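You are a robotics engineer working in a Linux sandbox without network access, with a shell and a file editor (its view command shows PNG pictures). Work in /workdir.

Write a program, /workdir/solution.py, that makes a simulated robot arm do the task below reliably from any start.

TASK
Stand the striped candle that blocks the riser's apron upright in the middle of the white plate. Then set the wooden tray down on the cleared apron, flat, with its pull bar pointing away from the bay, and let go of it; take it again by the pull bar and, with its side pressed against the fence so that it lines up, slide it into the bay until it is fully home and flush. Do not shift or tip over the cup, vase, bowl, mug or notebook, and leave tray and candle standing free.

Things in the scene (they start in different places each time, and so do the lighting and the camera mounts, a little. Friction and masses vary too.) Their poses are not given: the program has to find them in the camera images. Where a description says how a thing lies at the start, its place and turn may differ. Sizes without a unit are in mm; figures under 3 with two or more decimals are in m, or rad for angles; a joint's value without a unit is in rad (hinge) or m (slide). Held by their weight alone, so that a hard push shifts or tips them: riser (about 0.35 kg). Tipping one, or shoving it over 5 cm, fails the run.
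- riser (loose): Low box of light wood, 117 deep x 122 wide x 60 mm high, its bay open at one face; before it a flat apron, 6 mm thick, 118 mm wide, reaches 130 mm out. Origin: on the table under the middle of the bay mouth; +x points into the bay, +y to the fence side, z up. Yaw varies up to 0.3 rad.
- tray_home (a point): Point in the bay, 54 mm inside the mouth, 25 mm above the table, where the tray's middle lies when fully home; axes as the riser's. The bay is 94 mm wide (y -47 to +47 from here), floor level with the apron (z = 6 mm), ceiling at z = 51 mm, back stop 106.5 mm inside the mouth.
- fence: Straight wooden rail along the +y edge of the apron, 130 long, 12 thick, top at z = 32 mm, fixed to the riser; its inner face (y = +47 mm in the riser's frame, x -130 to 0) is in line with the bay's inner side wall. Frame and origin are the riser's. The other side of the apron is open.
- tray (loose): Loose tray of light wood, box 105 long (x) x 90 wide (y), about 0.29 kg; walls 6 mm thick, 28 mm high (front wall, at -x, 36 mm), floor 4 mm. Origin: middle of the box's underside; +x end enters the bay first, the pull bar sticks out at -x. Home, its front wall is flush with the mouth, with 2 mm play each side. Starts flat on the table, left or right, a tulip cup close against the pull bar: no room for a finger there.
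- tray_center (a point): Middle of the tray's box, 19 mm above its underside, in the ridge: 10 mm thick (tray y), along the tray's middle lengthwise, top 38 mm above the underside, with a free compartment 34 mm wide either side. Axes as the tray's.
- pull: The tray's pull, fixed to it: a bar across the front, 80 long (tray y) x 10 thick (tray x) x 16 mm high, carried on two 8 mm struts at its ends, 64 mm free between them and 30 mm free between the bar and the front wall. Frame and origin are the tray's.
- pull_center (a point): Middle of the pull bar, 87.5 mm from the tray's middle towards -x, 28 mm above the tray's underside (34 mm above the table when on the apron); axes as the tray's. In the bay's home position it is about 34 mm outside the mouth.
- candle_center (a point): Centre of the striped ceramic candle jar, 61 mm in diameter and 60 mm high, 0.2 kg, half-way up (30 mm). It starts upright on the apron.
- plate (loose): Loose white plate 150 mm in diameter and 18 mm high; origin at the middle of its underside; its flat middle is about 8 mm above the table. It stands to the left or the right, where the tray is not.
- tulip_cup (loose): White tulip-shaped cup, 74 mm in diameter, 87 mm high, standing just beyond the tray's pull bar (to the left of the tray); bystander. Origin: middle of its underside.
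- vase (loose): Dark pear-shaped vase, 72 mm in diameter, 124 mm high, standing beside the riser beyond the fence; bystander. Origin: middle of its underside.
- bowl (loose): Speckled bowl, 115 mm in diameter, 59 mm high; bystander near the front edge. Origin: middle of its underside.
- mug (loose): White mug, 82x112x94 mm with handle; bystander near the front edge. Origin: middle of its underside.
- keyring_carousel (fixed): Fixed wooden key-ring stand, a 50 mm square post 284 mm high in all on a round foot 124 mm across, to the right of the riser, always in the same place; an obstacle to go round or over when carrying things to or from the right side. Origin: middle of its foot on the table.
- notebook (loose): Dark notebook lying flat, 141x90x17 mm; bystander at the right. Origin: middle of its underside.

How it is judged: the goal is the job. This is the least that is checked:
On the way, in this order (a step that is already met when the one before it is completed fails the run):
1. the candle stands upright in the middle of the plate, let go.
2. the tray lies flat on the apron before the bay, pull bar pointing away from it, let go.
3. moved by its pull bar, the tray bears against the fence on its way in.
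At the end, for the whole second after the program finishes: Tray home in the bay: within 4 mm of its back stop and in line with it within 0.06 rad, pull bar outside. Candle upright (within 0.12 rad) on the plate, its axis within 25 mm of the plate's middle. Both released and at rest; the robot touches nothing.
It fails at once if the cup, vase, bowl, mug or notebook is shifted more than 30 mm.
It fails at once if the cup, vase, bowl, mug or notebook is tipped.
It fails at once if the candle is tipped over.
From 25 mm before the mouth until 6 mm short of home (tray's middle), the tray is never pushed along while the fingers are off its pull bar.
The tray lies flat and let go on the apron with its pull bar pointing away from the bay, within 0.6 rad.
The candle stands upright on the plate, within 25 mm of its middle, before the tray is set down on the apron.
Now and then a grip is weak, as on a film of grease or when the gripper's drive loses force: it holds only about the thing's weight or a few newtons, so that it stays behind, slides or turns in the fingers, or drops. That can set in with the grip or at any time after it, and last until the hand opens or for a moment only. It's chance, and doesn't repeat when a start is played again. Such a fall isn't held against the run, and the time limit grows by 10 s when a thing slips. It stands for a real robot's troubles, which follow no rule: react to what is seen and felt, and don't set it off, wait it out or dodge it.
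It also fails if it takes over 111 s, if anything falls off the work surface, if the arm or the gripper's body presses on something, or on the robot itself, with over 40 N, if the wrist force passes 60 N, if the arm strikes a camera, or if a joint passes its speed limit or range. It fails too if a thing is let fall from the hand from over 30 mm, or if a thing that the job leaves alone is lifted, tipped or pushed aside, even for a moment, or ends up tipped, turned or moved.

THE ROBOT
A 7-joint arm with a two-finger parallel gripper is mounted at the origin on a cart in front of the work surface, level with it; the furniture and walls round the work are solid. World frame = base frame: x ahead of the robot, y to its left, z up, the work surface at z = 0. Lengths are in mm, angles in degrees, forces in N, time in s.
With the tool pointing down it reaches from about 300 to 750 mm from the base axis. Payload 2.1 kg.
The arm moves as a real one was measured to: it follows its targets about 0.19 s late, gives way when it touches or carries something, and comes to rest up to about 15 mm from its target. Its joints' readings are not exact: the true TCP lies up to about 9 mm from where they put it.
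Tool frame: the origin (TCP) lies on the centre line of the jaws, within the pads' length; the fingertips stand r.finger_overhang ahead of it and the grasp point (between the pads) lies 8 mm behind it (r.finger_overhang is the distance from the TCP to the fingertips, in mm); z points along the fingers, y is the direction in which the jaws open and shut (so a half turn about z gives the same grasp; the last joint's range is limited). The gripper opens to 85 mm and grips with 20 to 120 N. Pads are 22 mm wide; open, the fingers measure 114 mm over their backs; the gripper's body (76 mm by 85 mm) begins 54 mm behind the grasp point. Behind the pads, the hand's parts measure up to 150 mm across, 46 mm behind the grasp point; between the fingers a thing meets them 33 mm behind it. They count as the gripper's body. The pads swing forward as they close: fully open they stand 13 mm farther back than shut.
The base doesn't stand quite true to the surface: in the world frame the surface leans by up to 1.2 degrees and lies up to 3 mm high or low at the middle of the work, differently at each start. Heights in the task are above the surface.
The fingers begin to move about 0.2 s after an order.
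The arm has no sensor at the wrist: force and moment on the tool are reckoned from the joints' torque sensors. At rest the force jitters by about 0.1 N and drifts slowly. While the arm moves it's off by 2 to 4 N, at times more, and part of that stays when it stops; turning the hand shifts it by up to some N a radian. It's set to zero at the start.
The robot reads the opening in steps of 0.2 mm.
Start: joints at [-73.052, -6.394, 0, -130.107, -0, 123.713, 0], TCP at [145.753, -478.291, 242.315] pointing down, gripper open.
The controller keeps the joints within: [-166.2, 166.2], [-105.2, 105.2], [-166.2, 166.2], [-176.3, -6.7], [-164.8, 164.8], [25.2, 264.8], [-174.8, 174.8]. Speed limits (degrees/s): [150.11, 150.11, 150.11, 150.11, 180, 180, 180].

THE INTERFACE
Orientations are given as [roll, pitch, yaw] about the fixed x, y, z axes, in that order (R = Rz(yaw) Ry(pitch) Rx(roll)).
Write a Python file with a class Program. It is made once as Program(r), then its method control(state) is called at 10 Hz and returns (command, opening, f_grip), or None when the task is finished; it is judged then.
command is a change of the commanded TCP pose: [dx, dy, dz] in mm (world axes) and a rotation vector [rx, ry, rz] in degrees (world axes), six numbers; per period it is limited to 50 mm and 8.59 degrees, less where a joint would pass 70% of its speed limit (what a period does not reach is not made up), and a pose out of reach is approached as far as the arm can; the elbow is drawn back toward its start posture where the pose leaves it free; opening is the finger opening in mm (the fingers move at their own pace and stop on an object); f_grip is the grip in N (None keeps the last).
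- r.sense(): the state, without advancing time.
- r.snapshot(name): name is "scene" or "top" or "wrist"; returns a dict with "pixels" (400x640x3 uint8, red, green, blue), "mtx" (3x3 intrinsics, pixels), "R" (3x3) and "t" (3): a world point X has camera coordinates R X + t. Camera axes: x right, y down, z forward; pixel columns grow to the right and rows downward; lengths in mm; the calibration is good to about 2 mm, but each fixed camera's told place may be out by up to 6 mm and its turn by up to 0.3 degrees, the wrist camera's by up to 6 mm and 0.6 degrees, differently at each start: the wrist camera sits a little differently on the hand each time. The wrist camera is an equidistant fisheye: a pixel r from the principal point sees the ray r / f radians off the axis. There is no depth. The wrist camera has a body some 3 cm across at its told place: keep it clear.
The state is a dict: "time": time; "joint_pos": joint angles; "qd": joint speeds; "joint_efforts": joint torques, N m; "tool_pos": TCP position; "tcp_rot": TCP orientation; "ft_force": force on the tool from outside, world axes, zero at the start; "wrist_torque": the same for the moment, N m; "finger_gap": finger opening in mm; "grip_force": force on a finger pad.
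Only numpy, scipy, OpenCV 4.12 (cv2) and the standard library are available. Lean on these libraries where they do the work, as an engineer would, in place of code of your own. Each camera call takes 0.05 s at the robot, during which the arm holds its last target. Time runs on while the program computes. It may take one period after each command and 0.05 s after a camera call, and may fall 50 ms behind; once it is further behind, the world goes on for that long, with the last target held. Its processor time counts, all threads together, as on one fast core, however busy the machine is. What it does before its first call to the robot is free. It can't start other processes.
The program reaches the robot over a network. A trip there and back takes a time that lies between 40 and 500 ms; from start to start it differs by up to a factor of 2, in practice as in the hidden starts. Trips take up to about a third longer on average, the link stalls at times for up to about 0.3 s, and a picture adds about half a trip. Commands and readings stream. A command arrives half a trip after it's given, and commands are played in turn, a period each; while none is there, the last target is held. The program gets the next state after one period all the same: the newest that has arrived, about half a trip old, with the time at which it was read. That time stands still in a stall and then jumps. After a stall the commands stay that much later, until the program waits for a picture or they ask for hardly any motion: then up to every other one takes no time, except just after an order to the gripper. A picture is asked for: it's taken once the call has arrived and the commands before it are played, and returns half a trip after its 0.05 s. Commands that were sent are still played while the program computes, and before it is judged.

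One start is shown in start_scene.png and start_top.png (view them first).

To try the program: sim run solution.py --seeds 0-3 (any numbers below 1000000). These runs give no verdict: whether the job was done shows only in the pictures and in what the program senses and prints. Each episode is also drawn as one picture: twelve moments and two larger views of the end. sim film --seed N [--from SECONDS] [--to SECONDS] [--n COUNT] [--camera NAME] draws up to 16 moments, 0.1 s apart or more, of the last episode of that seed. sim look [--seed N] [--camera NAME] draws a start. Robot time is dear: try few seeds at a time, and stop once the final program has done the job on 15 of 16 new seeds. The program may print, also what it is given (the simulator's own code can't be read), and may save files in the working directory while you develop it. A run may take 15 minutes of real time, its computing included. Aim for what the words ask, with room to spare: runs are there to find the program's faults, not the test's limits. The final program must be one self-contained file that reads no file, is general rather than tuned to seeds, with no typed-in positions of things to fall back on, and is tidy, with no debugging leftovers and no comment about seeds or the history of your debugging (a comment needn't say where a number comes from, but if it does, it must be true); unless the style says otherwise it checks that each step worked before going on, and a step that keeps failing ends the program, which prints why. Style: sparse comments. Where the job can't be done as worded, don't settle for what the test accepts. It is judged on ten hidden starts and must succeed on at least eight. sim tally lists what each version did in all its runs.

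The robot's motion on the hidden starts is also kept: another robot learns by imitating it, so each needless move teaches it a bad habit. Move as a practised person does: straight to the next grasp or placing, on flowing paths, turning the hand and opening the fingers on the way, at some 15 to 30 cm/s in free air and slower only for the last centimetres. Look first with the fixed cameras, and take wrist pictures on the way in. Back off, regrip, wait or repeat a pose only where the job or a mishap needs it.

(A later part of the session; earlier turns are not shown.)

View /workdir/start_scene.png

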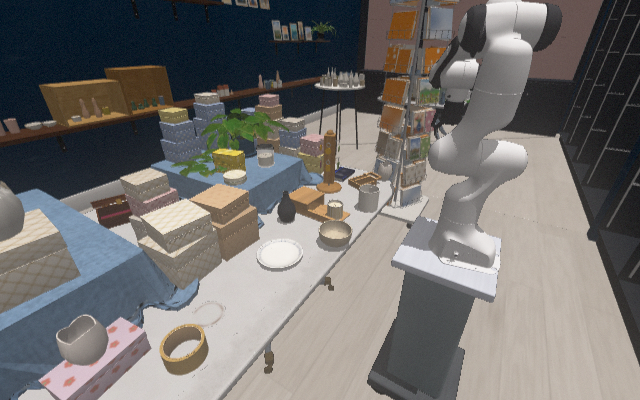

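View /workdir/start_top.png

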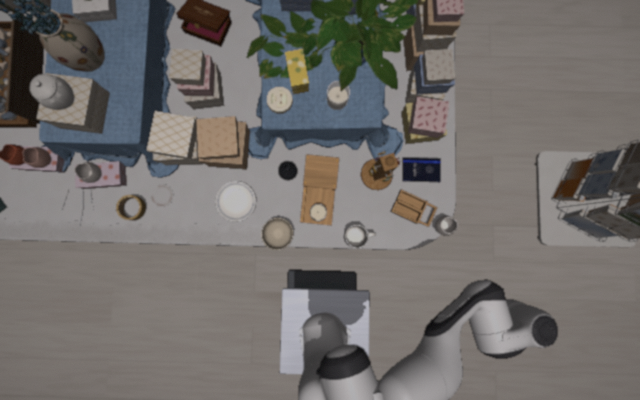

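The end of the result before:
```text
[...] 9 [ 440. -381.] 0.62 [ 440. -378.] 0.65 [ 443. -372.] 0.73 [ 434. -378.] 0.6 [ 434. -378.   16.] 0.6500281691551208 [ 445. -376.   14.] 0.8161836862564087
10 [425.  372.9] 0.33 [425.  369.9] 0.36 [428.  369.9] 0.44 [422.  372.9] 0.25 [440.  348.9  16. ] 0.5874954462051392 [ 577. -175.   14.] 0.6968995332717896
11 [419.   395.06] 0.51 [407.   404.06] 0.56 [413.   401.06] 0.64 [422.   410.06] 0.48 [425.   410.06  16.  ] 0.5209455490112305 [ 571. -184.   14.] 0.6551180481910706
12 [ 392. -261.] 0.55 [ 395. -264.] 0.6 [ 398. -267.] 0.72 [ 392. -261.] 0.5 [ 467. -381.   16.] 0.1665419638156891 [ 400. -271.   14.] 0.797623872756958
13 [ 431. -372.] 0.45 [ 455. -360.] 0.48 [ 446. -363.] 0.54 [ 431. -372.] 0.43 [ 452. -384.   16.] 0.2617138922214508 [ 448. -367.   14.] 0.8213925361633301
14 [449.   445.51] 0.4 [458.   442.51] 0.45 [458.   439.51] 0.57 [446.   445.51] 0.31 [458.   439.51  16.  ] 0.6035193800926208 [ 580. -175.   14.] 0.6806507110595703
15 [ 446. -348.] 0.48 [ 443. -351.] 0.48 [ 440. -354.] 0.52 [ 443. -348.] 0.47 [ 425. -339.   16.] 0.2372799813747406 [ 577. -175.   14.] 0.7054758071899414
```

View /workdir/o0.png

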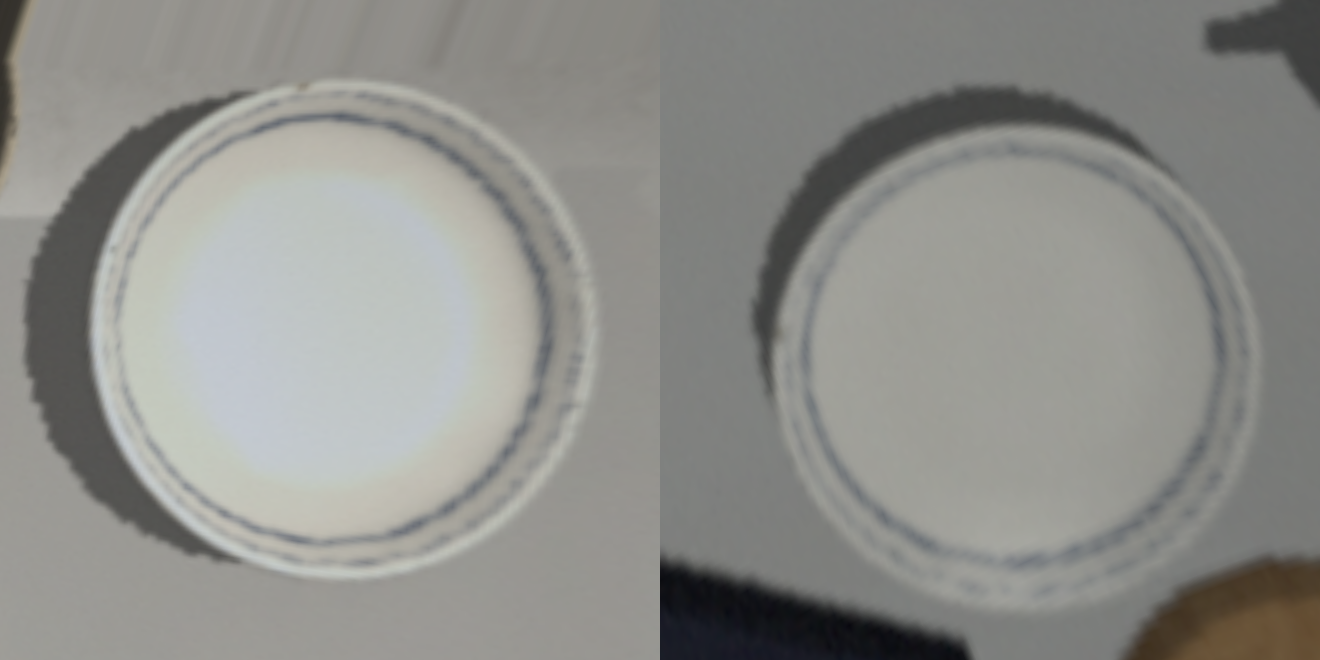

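```bash
cd /workdir; sed -i 's/^PLATE_RIM, PLATE_H, PLATE_FLOOR = .*/PLATE_RING, PLATE_RING_Z, PLATE_FLOOR = 63.0, 11.0, 8.0  # the blue line round the plate, and its floor\nPLATE = np.array([(-75, 75, -75, 75, 0, 18)], float)/' p1_vision.py
cat > p2_arm.py <<'E'


PERIOD = 0.1
DH = [(0, 333, 0), (0, 0, -1), (0, 316, 1), (82.5, 0, 1), (-82.5, 384, -1), (0, 0, 1), (88, 0, 1)]
TOOL_LENGTH = 269.4
# The arm's servo as fitted to logged moves, in SI units: springs, dampers and dry friction.
JOINT_SPRING, TOOL_SPRING = np.array([56, 37, 29, 32, 26, 37, 11.4]), np.repeat([280, 9.6], 3)
JOINT_DAMPER, TOOL_DAMPER = np.array([1.0, 5.9, 0.4, 6.3, 4.5, 1.9, 1.6]), np.repeat([28, 1.25], 3)
FRICTION = np.array([1.11, 1.0, 0.64, 0.69, 0.61, 1.05, 0.27])
HAND_WEIGHT, ELBOW_PULL = 2.0, 0.06
TO_SI = np.repeat([1e-3, 1.0], 3)


def kinematics(q):
    """Tool pose, and the Jacobian in SI units."""
    T, axes, origins = np.eye(4), [], []
    for (a, d, sin), angle in zip(DH, q):
        cos = 1 - abs(sin)
        T = T @ np.array([[1, 0, 0, a], [0, cos, -sin, 0], [0, sin, cos, 0], [0, 0, 0, 1]]) @ pose((0, 0, d), angle)
        axes.append(T[:3, 2])
        origins.append(T[:3, 3])
    T = T @ pose((0, 0, TOOL_LENGTH))
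    return T, np.vstack([np.cross(axes, T[:3, 3] - origins).T / 1000, np.transpose(axes)])


class Arm:
    """Turns wanted poses into commands: friction, drag and load fed forward, the rest trimmed out."""

    def __init__(self, state, delay):
        self.q = np.radians(state["joint_pos"])
        self.wanted = self.sent = self.actual = kinematics(self.q)[0]
        self.delay = delay / PERIOD + 1
        self.history = deque([(self.wanted, np.zeros(6))] * 12, maxlen=12)
        self.sliding = np.zeros(7)
        self.trim, self.error, self.trim_bounds = np.zeros(6), np.zeros(6), None
        self.load, self.time = 0.0, state["time"]

    def observe(self, state):
        self.actual = kinematics(np.radians(state["joint_pos"]))[0]
        fresh, self.time = state["time"] > self.time, state["time"]
        n = min(int(self.delay), 10)
        (newer, trim), (older, _) = self.history[-1 - n], self.history[-2 - n]
        step = offset(newer, older)
        error = offset(newer, self.actual) - (self.delay - n) * step
        self.error = error.copy()
        # The link's delay is uncertain, so errors along the motion are not trusted at speed.
        speed = np.linalg.norm(step[:3]) / PERIOD
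        error[:3] -= unit(step[:3]) * (unit(step[:3]) @ error[:3]) * min(1, speed / 40)
        if abs(step[5]) > 0.01:
            error[5] = 0
        error -= np.clip(error, -np.repeat([0.3, 0.002], 3), np.repeat([0.3, 0.002], 3))
        if fresh:
            limit = np.repeat([10, 0.04], 3)
            self.trim = self.trim + 0.3 / (1 + (speed / 120) ** 2) * (error + trim - self.trim)
            self.trim = np.clip(self.trim, *(self.trim_bounds or (-limit, limit)))

    def expect_contact(self, play):
        """Keep the trim within `play` (x, y, z) of its present value, so that it can't press ever harder."""
        play = np.r_[play, 0.005, 0.005, 0.005]
        self.trim_bounds = (self.trim - play, self.trim + play)

    def command(self, wanted):
        self.wanted = wanted
        self.history.append((wanted, self.trim))
        goal, before = nudged(wanted, self.trim), self.q
        for i in range(3):
            T, J = kinematics(self.q)
            inverse = np.linalg.pinv(J)
            self.q = self.q + inverse @ (offset(goal, T) * TO_SI)
            if i == 0:
                self.q -= ELBOW_PULL * self.q[2] * (np.eye(7) - inverse @ J)[2]
        step = self.q - before
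        self.sliding = np.clip(self.sliding + np.clip(step / 5e-4, -1, 1), -1, 1)
        spring = np.diag(JOINT_SPRING) + J.T * TOOL_SPRING @ J
        damper = np.diag(JOINT_DAMPER) + J.T * TOOL_DAMPER @ J
        torque = FRICTION * self.sliding + 0.8 * damper @ step / PERIOD + J[2] * (HAND_WEIGHT + self.load)
        move = offset(nudged(goal, J @ np.linalg.solve(spring, torque) / TO_SI), self.sent)
        move[:3] /= max(1, np.linalg.norm(move[:3]) / 45)
        move[3:] /= max(1, np.linalg.norm(move[3:]) / 0.148)
        self.sent = nudged(self.sent, move)
        return np.r_[move[:3], np.degrees(move[3:])]


SPEED, TURN_SPEED, ACCELERATION = 280.0, 1.3, 600.0


def smoothstep(u):
    u = np.clip(u, 0, 1)
    return u * u * (3 - 2 * u)


def travelled(path):
    """Length along a path of (x, y, z, yaw) rows; a turn counts as the way that takes as long."""
    step = np.diff(path, axis=0)
    length = np.maximum(np.linalg.norm(step[:, :3], axis=1), np.abs(step[:, 3]) * SPEED / TURN_SPEED)
    return np.r_[0, np.cumsum(length + 1e-6)]


def resampled(path, old, new):
    return np.stack([np.interp(new, old, column) for column in path.T], 1)


def rounded(corners, radius):
    """The path through the corners in steps of about 1 mm, its bends rounded off."""
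    corners = np.asarray(corners, float)
    s = travelled(corners)
    path = resampled(corners, s, np.linspace(0, s[-1], int(s[-1]) + 3))
    n = int(4 * radius) + 1
    padded = np.pad(path, ((n, n), (0, 0)), "reflect", reflect_type="odd")
    return ndimage.gaussian_filter1d(padded, radius, axis=0)[n:-n]


def timed(path, speed=SPEED, slow=(0.0, SPEED)):
    """One row per period along the path, from rest to rest; `slow` is (length, speed) of its last part."""
    s = travelled(path)
    limit = np.where(s[-1] - s < slow[0], slow[1], speed) ** 2.0
    limit[[0, -1]] = 0
    gain = 2 * ACCELERATION * s
    limit = np.minimum(np.minimum.accumulate(limit - gain) + gain, np.minimum.accumulate((limit + gain)[::-1])[::-1] - gain)
    v = np.sqrt(np.maximum(limit, 0))
    t = np.r_[0, np.cumsum(2 * np.diff(s) / (v[1:] + v[:-1] + 1e-9))]
    rows = resampled(path, t, np.linspace(0, t[-1], int(np.ceil(t[-1] / PERIOD)) + 1))
    return ndimage.convolve1d(np.vstack([rows, rows[-1]]), [0.25, 0.5, 0.25], axis=0, mode="nearest")


def descent(start, end, straight):
    """Corners of a way down that is in line with its end for the last `straight` mm."""
    u = np.linspace(0, 1, 30)[:, None]
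    path = start + (end - start) * smoothstep(u / max(0.3, 1 - straight / max(start[2] - end[2], 1)))
    path[:, 2] = start[2] + (end[2] - start[2]) * u[:, 0]
    return path


# Parts that must stay clear of tall things: (x, y) in the tool frame, radius, height above the TCP.
HAND_PARTS = [(0, 0, 45, 40), (0, 45, 30, 35), (0, -45, 30, 35), (0, 0, 30, -11), (-79, 11, 18, 113)]
TRAY_PARTS = [(x, y, 18, -22) for x in (-68, -10, 52) for y in (-32, 32)]


def clearance(path, parts, obstacles):
    """Least distance at each row of the path between the parts and upright cylinders (x, y, radius, top)."""
    x, y, radius, height = np.transpose(parts)[:, :, None]
    cos, sin = np.cos(path[:, 3]), np.sin(path[:, 3])
    px, py = path[:, 0] + cos * x + sin * y, path[:, 1] + sin * x - cos * y
    return np.min([np.maximum(np.hypot(px - ox, py - oy) - radius - r, 2 * (path[:, 2] + height - top))
                   for ox, oy, r, top in obstacles], axis=(0, 1))


def transit(start, end, height, parts, obstacles):
    """Corners of a way up to `height`, across and down, bowed towards the base as far as obstacles ask."""
    u = np.linspace(0, 1, 40)[:, None]
    best = (-np.inf, None)
    for bow in range(0, 141, 10):
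        path = start + (end - start) * u
        path[:, :2] -= unit(start[:2] + end[:2]) * bow * 4 * u * (1 - u)
        path[:, 2] = max(start[2], height) + (max(end[2], height) - max(start[2], height)) * smoothstep(u[:, 0])
        room = clearance(path, parts, obstacles)
        margin = room.min() - min(30, room[0] - 2, room[-1] - 2)
        if bow and np.hypot(path[:, 0], path[:, 1]).min() < min(310, np.hypot(*start[:2]) - 1):
            break
        if margin > best[0]:
            best = (margin, path)
        if margin >= 0:
            break
    return np.vstack([start, best[1], end])
E
cat > p3_task.py <<'E'


OPEN, RIDGE_OPENING, BAR_OPENING = 85.0, 30.0, 25.0
CANDLE_GRIP_Z, RIDGE_GRIP, BAR_GRIP = 40.0, (-12.0, 0.0, 24.0), (BAR_X, 0.0, 31.0)  # TCP in the thing's frame
CANDLE_WEIGHT, TRAY_WEIGHT = 2.0, 2.85
CLEAR_Z = 114.0  # over cup, mug and bowl
SET_DOWN = (-68.0, -6.0, APRON_Z)
WRIST_RANGE = np.radians(166)
TRIES = 4


def azimuth(p):
    return np.arctan2(p[1], p[0])


def turned_near(yaw, near):
    return near + wrap(yaw - near)


class Program:
    def __init__(self, r):
        self.r = r
        self.opening, self.grip, self.held_gap = OPEN, 40.0, None
        self.steps = self.job()

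    def control(self, state):
        self.state = state
        try:
            return next(self.steps), self.opening, self.grip
        except StopIteration:
            return None
        except Failure as why:
            print("Giving up:", why)
            return None

    def job(self):
        self.survey()
        yield from self.repeat(self.move_candle, "the candle does not stand on the plate")
        yield from self.repeat(self.move_tray, "the tray does not lie on the apron")
        yield from self.repeat(self.slide_tray, "the tray does not go home")
        yield from self.follow(timed(rounded([self.here, self.here + (0, 0, 80, 0)], 5)))

    def repeat(self, step, why):
        for _ in range(TRIES):
            if (yield from step()):
                return
        raise Failure(why)

    # Seeing

    def survey(self):
        shot = self.r.snapshot("top")
        asked = self.r.sense()["time"]
        wrist = self.r.snapshot("wrist")
        state = self.r.sense()
        self.arm = Arm(state, float(np.clip(state["time"] - asked - 0.05, 0.06, 0.75)) / 1.5)
        self.here = np.r_[self.arm.actual[:3, 3], heading(self.arm.actual)]
        self.told_mount = np.linalg.inv(self.arm.actual) @ camera_pose(wrist)
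        self.mount = calibrate_wrist(wrist, self.told_mount, state["finger_gap"], self.r.finger_overhang)

        top = View(shot, camera_pose(shot), False)
        self.riser, self.tray = find_riser(top), find_tray(top, WORK_AREA, 0.0)
        if self.tray is None:
            raise Failure("the tray is not to be seen")
        rim, score = find_ring(top, around(apply(self.riser, (-68, -4, 0)), 40), APRON_Z + CANDLE_H, (27, 33), 2.0)
        if score < 0.4:
            raise Failure("the candle is not to be seen")
        self.candle = rim - (0, 0, CANDLE_H)
        x0, x1, y0, y1 = WORK_AREA
        left, right = (x0, x1, self.riser[1, 3] + 120, y1), (x0, x1, y0, self.riser[1, 3] - 120)
        ring, score = find_ring(top, right if self.tray[1, 3] > self.riser[1, 3] else left, PLATE_RING_Z,
                                (PLATE_RING - 4, PLATE_RING + 3), 3.0, plain=True)
        if score < 0.25:
            raise Failure("the plate is not to be seen")
        self.plate = ring - (0, 0, PLATE_RING_Z)
        top.hidden = [(pose(self.plate), PLATE), (self.tray, TRAY)]
        post = find_ring(top, right, 14.0, (59, 65), 3.0)[0]
        vase = find_blob(top, -top.rgb.max(2), around(apply(self.riser, (55, 115, 0)), 65), 50.0, 36)
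        self.obstacles = [(*post[:2], 45, 284), (*vase[:2], 38, 85), (*vase[:2], 20, 124)]

    def look(self):
        shot = self.r.snapshot("wrist")
        self.hand = camera_pose(shot) @ np.linalg.inv(self.told_mount)
        boxes = hand_boxes(self.r.sense()["finger_gap"], self.r.finger_overhang)
        return View(shot, self.hand @ self.mount, True, [(self.hand, boxes)])

    # Moving

    def step(self, row=None):
        if row is not None:
            self.here = np.array(row)
        self.arm.observe(self.state)
        yield self.arm.command(tool_pose(self.here[:3], self.here[3]))

    def wait(self, periods, until=lambda: False):
        for _ in range(periods):
            if until():
                return True
            yield from self.step()
        return until()

    def follow(self, rows, until=lambda: False):
        """Go along the rows; False if `until` cut that short."""
        for row in rows:
            if until():
                return False
            yield from self.step(row)
        return True

    def travel(self, end, height, parts=HAND_PARTS, until=lambda: False, opening=None):
        corners = transit(self.here, np.array(end), height, parts, self.obstacles)
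        rows = timed(rounded(corners, 16))
        clear = np.argmax(rows[:, 2] > height - 30) + 1
        if not (yield from self.follow(rows[:clear], until)):
            return False
        self.opening = self.opening if opening is None else opening
        return (yield from self.follow(rows[clear:], until))

    def push_up(self):
        return self.state["ft_force"][2]

    def dropped(self):
        return self.state["finger_gap"] < self.held_gap - 4

    def take(self, end, straight, width, grip):
        """Go down to `end` and close on a thing of that width."""
        start, free = self.here, self.push_up()
        blocked = lambda: self.push_up() > free + 9
        rows = timed(rounded(descent(start, np.array(end), straight), 2), 170, (12, 60))
        if (yield from self.follow(rows, blocked)):
            yield from self.wait(8, lambda: np.linalg.norm(self.arm.error[:3]) < 3)
        if not blocked():
            opening = self.opening
            self.arm.expect_contact((0, 0, 0))
            self.opening, self.grip = 0.0, grip
            yield from self.wait(20, lambda: self.state["finger_gap"] < width + 3 and self.state["grip_force"] > 10
                                 or self.state["finger_gap"] < width - 4)
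            self.arm.trim_bounds = None
            if abs(self.state["finger_gap"] - width) < 3.5:
                self.held_gap = width
                return True
            yield from self.release(opening)
        yield from self.follow(timed(rounded([self.here, np.r_[self.here[:2], start[2:]]], 2), 170))
        return False

    def set_down(self, rows, z):
        """Follow the rows, which end below the height z where the load should land, until it has landed."""
        felt = deque(maxlen=10)

        def landed():
            felt.append(self.push_up())
            if self.here[2] < z + 15 and self.here[2] < self.arm.history[-3][0][2, 3] and not self.arm.trim_bounds:
                self.arm.expect_contact((2, 2, 0))
            near = self.arm.actual[2, 3] < z + 25
            return self.dropped() or near and felt[-1] > np.median(felt) + 3

        touched = not (yield from self.follow(rows, landed)) or (yield from self.wait(5, landed))
        self.arm.load = 0.0
        if self.dropped():
            return False
        self.here[2] = self.arm.actual[2, 3] - 1
        return True

    def release(self, opening):
        self.opening, self.arm.load = opening, 0.0
        wide = min(self.state["finger_gap"] + 6, opening - 1)
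        yield from self.wait(15, lambda: self.state["finger_gap"] > wide)
        self.arm.trim_bounds = None

    # The candle

    def move_candle(self):
        yaw = heading(self.riser)
        yield from self.travel((*self.candle[:2], 135, yaw), CLEAR_Z + 11, opening=OPEN)
        view = self.look()
        seen, agreed = fit_outline(view, RISER_SHAPE, self.riser, (20, 20, 10, 0.012, 0.012, 0.05),
                                   [(pose(self.candle), CANDLE)], 27)
        shift = seen[:3, 3] - self.riser[:3, 3]
        self.riser, self.tray, self.plate = seen, nudged(self.tray, np.r_[shift, 0, 0, 0]), self.plate + shift
        rim, score = find_ring(view, around(self.candle + shift, 16), apply(seen, (-70, 0, 66))[2], (28, 31.5), 1.0)
        self.candle = rim - (0, 0, CANDLE_H)
        note("candle", agreed, score, six(seen), shift)
        if not (yield from self.take((*self.candle + (0, 0, CANDLE_GRIP_Z), yaw), 40, 2 * CANDLE_R, 50)):
            return False
        self.arm.load = CANDLE_WEIGHT
        z = CLEAR_Z + CANDLE_GRIP_Z
        yield from self.travel((*self.plate[:2], 100, yaw), z, until=self.dropped)
        view = self.look()
        view.hidden.append((self.hand, np.array([(-33, 33, -33, 33, -22, 42)], float)))
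        ring, score = max((find_ring(view, around(self.plate, 24), self.plate[2] + PLATE_RING_Z + dz,
                                     (PLATE_RING - 2, PLATE_RING + 2), 1.5) for dz in range(-12, 13, 4)), key=lambda found: found[1])
        note("plate", ring - (0, 0, PLATE_RING_Z), self.plate, score)
        self.plate = ring - (0, 0, PLATE_RING_Z)
        z = self.plate[2] + PLATE_FLOOR + CANDLE_GRIP_Z
        rows = timed(rounded(descent(self.here, np.r_[self.plate[:2], z - 15, yaw], 25), 2), 150, (25, 35))
        if not (yield from self.set_down(rows, z)):
            return False
        note("landed", self.here[2] + 1 - z)
        yield from self.release(OPEN)
        view = self.look()
        return True

    # The tray

    def move_tray(self):
        grip = apply(self.tray, RIDGE_GRIP)
        goal = self.riser @ pose(SET_DOWN)
        yaw = turned_near(heading(self.tray), azimuth(grip))
        if abs(yaw - azimuth(grip)) > WRIST_RANGE:
            raise Failure("flip")
        yield from self.travel((*grip[:2], 125, yaw), CLEAR_Z + 11, opening=RIDGE_OPENING)
        view = self.look()
        seen, agreed = fit_outline(view, TRAY_SHAPE, self.tray, (20, 20, 12, 0.012, 0.012, 0.1), [], 24)
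        note("tray", agreed, six(seen), six(self.tray))
        self.tray = seen
        yaw = turned_near(heading(seen), yaw)
        if not (yield from self.take((*apply(seen, RIDGE_GRIP), yaw), 45, 10, 70)):
            return False
        self.arm.load = TRAY_WEIGHT
        end = np.r_[apply(goal, RIDGE_GRIP), heading(goal)]
        corners = transit(self.here, end - (0, 0, 12, 0), CLEAR_Z + RIDGE_GRIP[2], HAND_PARTS + TRAY_PARTS, self.obstacles)
        if not (yield from self.set_down(timed(rounded(corners, 16), slow=(22, 35)), end[2])):
            return False
        note("landed", self.here[2] + 1 - end[2], self.arm.actual[:2, 3] - end[:2])
        yield from self.release(BAR_OPENING)
        self.tray = goal
        return True

    def see_both(self):
        view = self.look()
        before = self.riser
        self.riser, a = fit_outline(view, RISER_SHAPE, self.riser, (6, 6, 2, 0.008, 0.008, 0.03), [(self.tray, TRAY)])
        self.tray, b = fit_outline(view, TRAY_SHAPE, self.tray, (5, 5, 1, 0.004, 0.004, 0.03), [(self.riser, RISER)])
        note("both", a, b, six(self.riser), "tray", six(np.linalg.inv(self.riser) @ self.tray), "hand", six(np.linalg.inv(self.riser) @ self.hand))

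    def bar_row(self, x, y, turn=0.0):
        tray = self.riser @ pose((x, y, APRON_Z), turn)
        return np.r_[apply(tray, BAR_GRIP), heading(tray) - np.pi / 2]

    def slide_tray(self):
        yaw = heading(self.tray) - np.pi / 2
        bar = apply(self.tray, BAR_GRIP)
        yield from self.travel((*bar[:2], bar[2] + 55, yaw), bar[2] + 55)
        self.see_both()
        lying = np.linalg.inv(self.riser) @ self.tray
        x, y = lying[:2, 3]
        if not (yield from self.take(self.bar_row(x, y, heading(lying)), 30, 10, 30)):
            return False
        self.arm.expect_contact((3, 3, 2))
        yield from self.follow(timed(rounded([self.here, self.bar_row(x + 4, 3.5, 0.008), self.bar_row(-57, 3.5, 0.008)], 2), 30))
        yield from self.wait(2)
        self.tray = self.riser @ pose((-57, 2, APRON_Z))
        self.see_both()
        yield from self.follow(timed(rounded([self.here, self.bar_row(HOME_X + 1.5, 3.5, 0.008)], 2), 70, (8, 20)))
        yield from self.wait(8, lambda: self.arm.error[:3] @ self.riser[:3, 0] < 1)
        self.tray = self.riser @ pose((HOME_X, 2, APRON_Z))
        self.see_both()
        yield from self.release(22)
        return True
E
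cat > dbg.py <<'E'


import pickle, time
np.set_printoptions(precision=2,suppress=True,linewidth=200)
def six(T): return np.r_[T[:3,3],Rotation.from_matrix(T[:3,:3]).as_euler('xyz',degrees=True)]
def note(*a): print('%.1f'%PROG.state['time'],*[round(float(x),2) if isinstance(x,(float,np.floating)) else x for x in a])
Base=Program
class Spy:
    def __init__(s,r): s.r=r; s.finger_overhang=r.finger_overhang; s.shots=[]; s.sense=r.sense
    def snapshot(s,n):
        c=s.r.snapshot(n); s.shots.append((n,c,s.r.sense(),len(PROG.log),{k:np.copy(getattr(PROG,k)) for k in('riser','tray','candle','plate','mount','told_mount') if hasattr(PROG,k)})); return c
class Program(Base):
    def __init__(s,r):
        global PROG; PROG=s; s.log=[]
        super().__init__(Spy(r))
    def control(s,st):
        try: c=super().control(st)
        except Exception:
            import traceback; print(traceback.format_exc()); c=None
        if c is None:
            if not getattr(s,'fin',0):
                s.fin=1; return np.zeros(6),s.opening,s.grip
            s.r.snapshot('wrist')
            k='%d'%(abs(s.r.shots[0][1]['t'][0])*1000); print('key',k,'delay %.2f'%s.arm.delay,'mount',offset(s.mount,s.told_mount)[:3])
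            pickle.dump((s.log,s.r.shots),open('/workdir/data/r%s.pkl'%k,'wb')); return None
        a=s.arm; s.log.append(dict(st=st,cmd=c,here=s.here.copy(),sent=a.sent,trim=a.trim,err=a.error,load=a.load,q=a.q,sl=a.sliding,contact=a.trim_bounds is not None))
        return c
E
cat > go.sh <<'E'
cd /workdir; cat p1_vision.py p2_arm.py p3_task.py dbg.py > dev.py; sim run dev.py --seeds $1 | tee -a runs.log
E
bash go.sh 0
```

```text
seed 0: ran (35.67 s, 0.31 s of it while the program computed)
  peaks (forces smoothed over 0.04 s; joint_speed as a share of its limit): {'wrist_N': 26.48, 'joint_speed': 0.43}
  printed:
    3.8 candle 1.0 0.81 [591.44  21.71   0.34  -0.    -0.06   2.39] [ 0.4  -6.86  0.34]
    9.2 plate [ 444.9  -280.86   -7.66] [ 446.4  -280.86    0.34] 0.47
    11.0 landed 8.71
    15.5 tray 0.99 [435.81 408.34   4.42  -0.09  -0.68  38.66] [433.4  408.82   0.34   0.    -0.    39.12]
    21.5 landed 14.77 [-7.79 -6.27]
    24.1 both 0.97 0.99 [590.31  22.53  -2.49  -0.3   -0.03   2.13] tray [-71.42  -9.     8.66   0.27  -0.09   0.2 ] hand [-159.37   -9.35   93.76  179.78    0.3   -90.16]
    28.4 both 0.92 0.95 [590.02  23.58  -2.3   -0.34  -0.05   1.82] tray [-56.17   1.23   5.8    0.04   0.02   0.45] hand [-144.22    2.06   41.3   179.93    0.3   -89.2 ]
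    31.6 both 0.8 0.0 [589.48  21.81  -0.2   -0.32  -0.11   1.68] tray [54.59  3.91  3.86 -0.03  0.06  0.14] hand [-32.92   3.13  39.01 179.74   0.24 -89.48]
    key 57565 delay 3.56 mount [-3.49  1.58  1.52]
seed 0 drawn, picture: /workdir/pics/film_22_0.png
1 run
```

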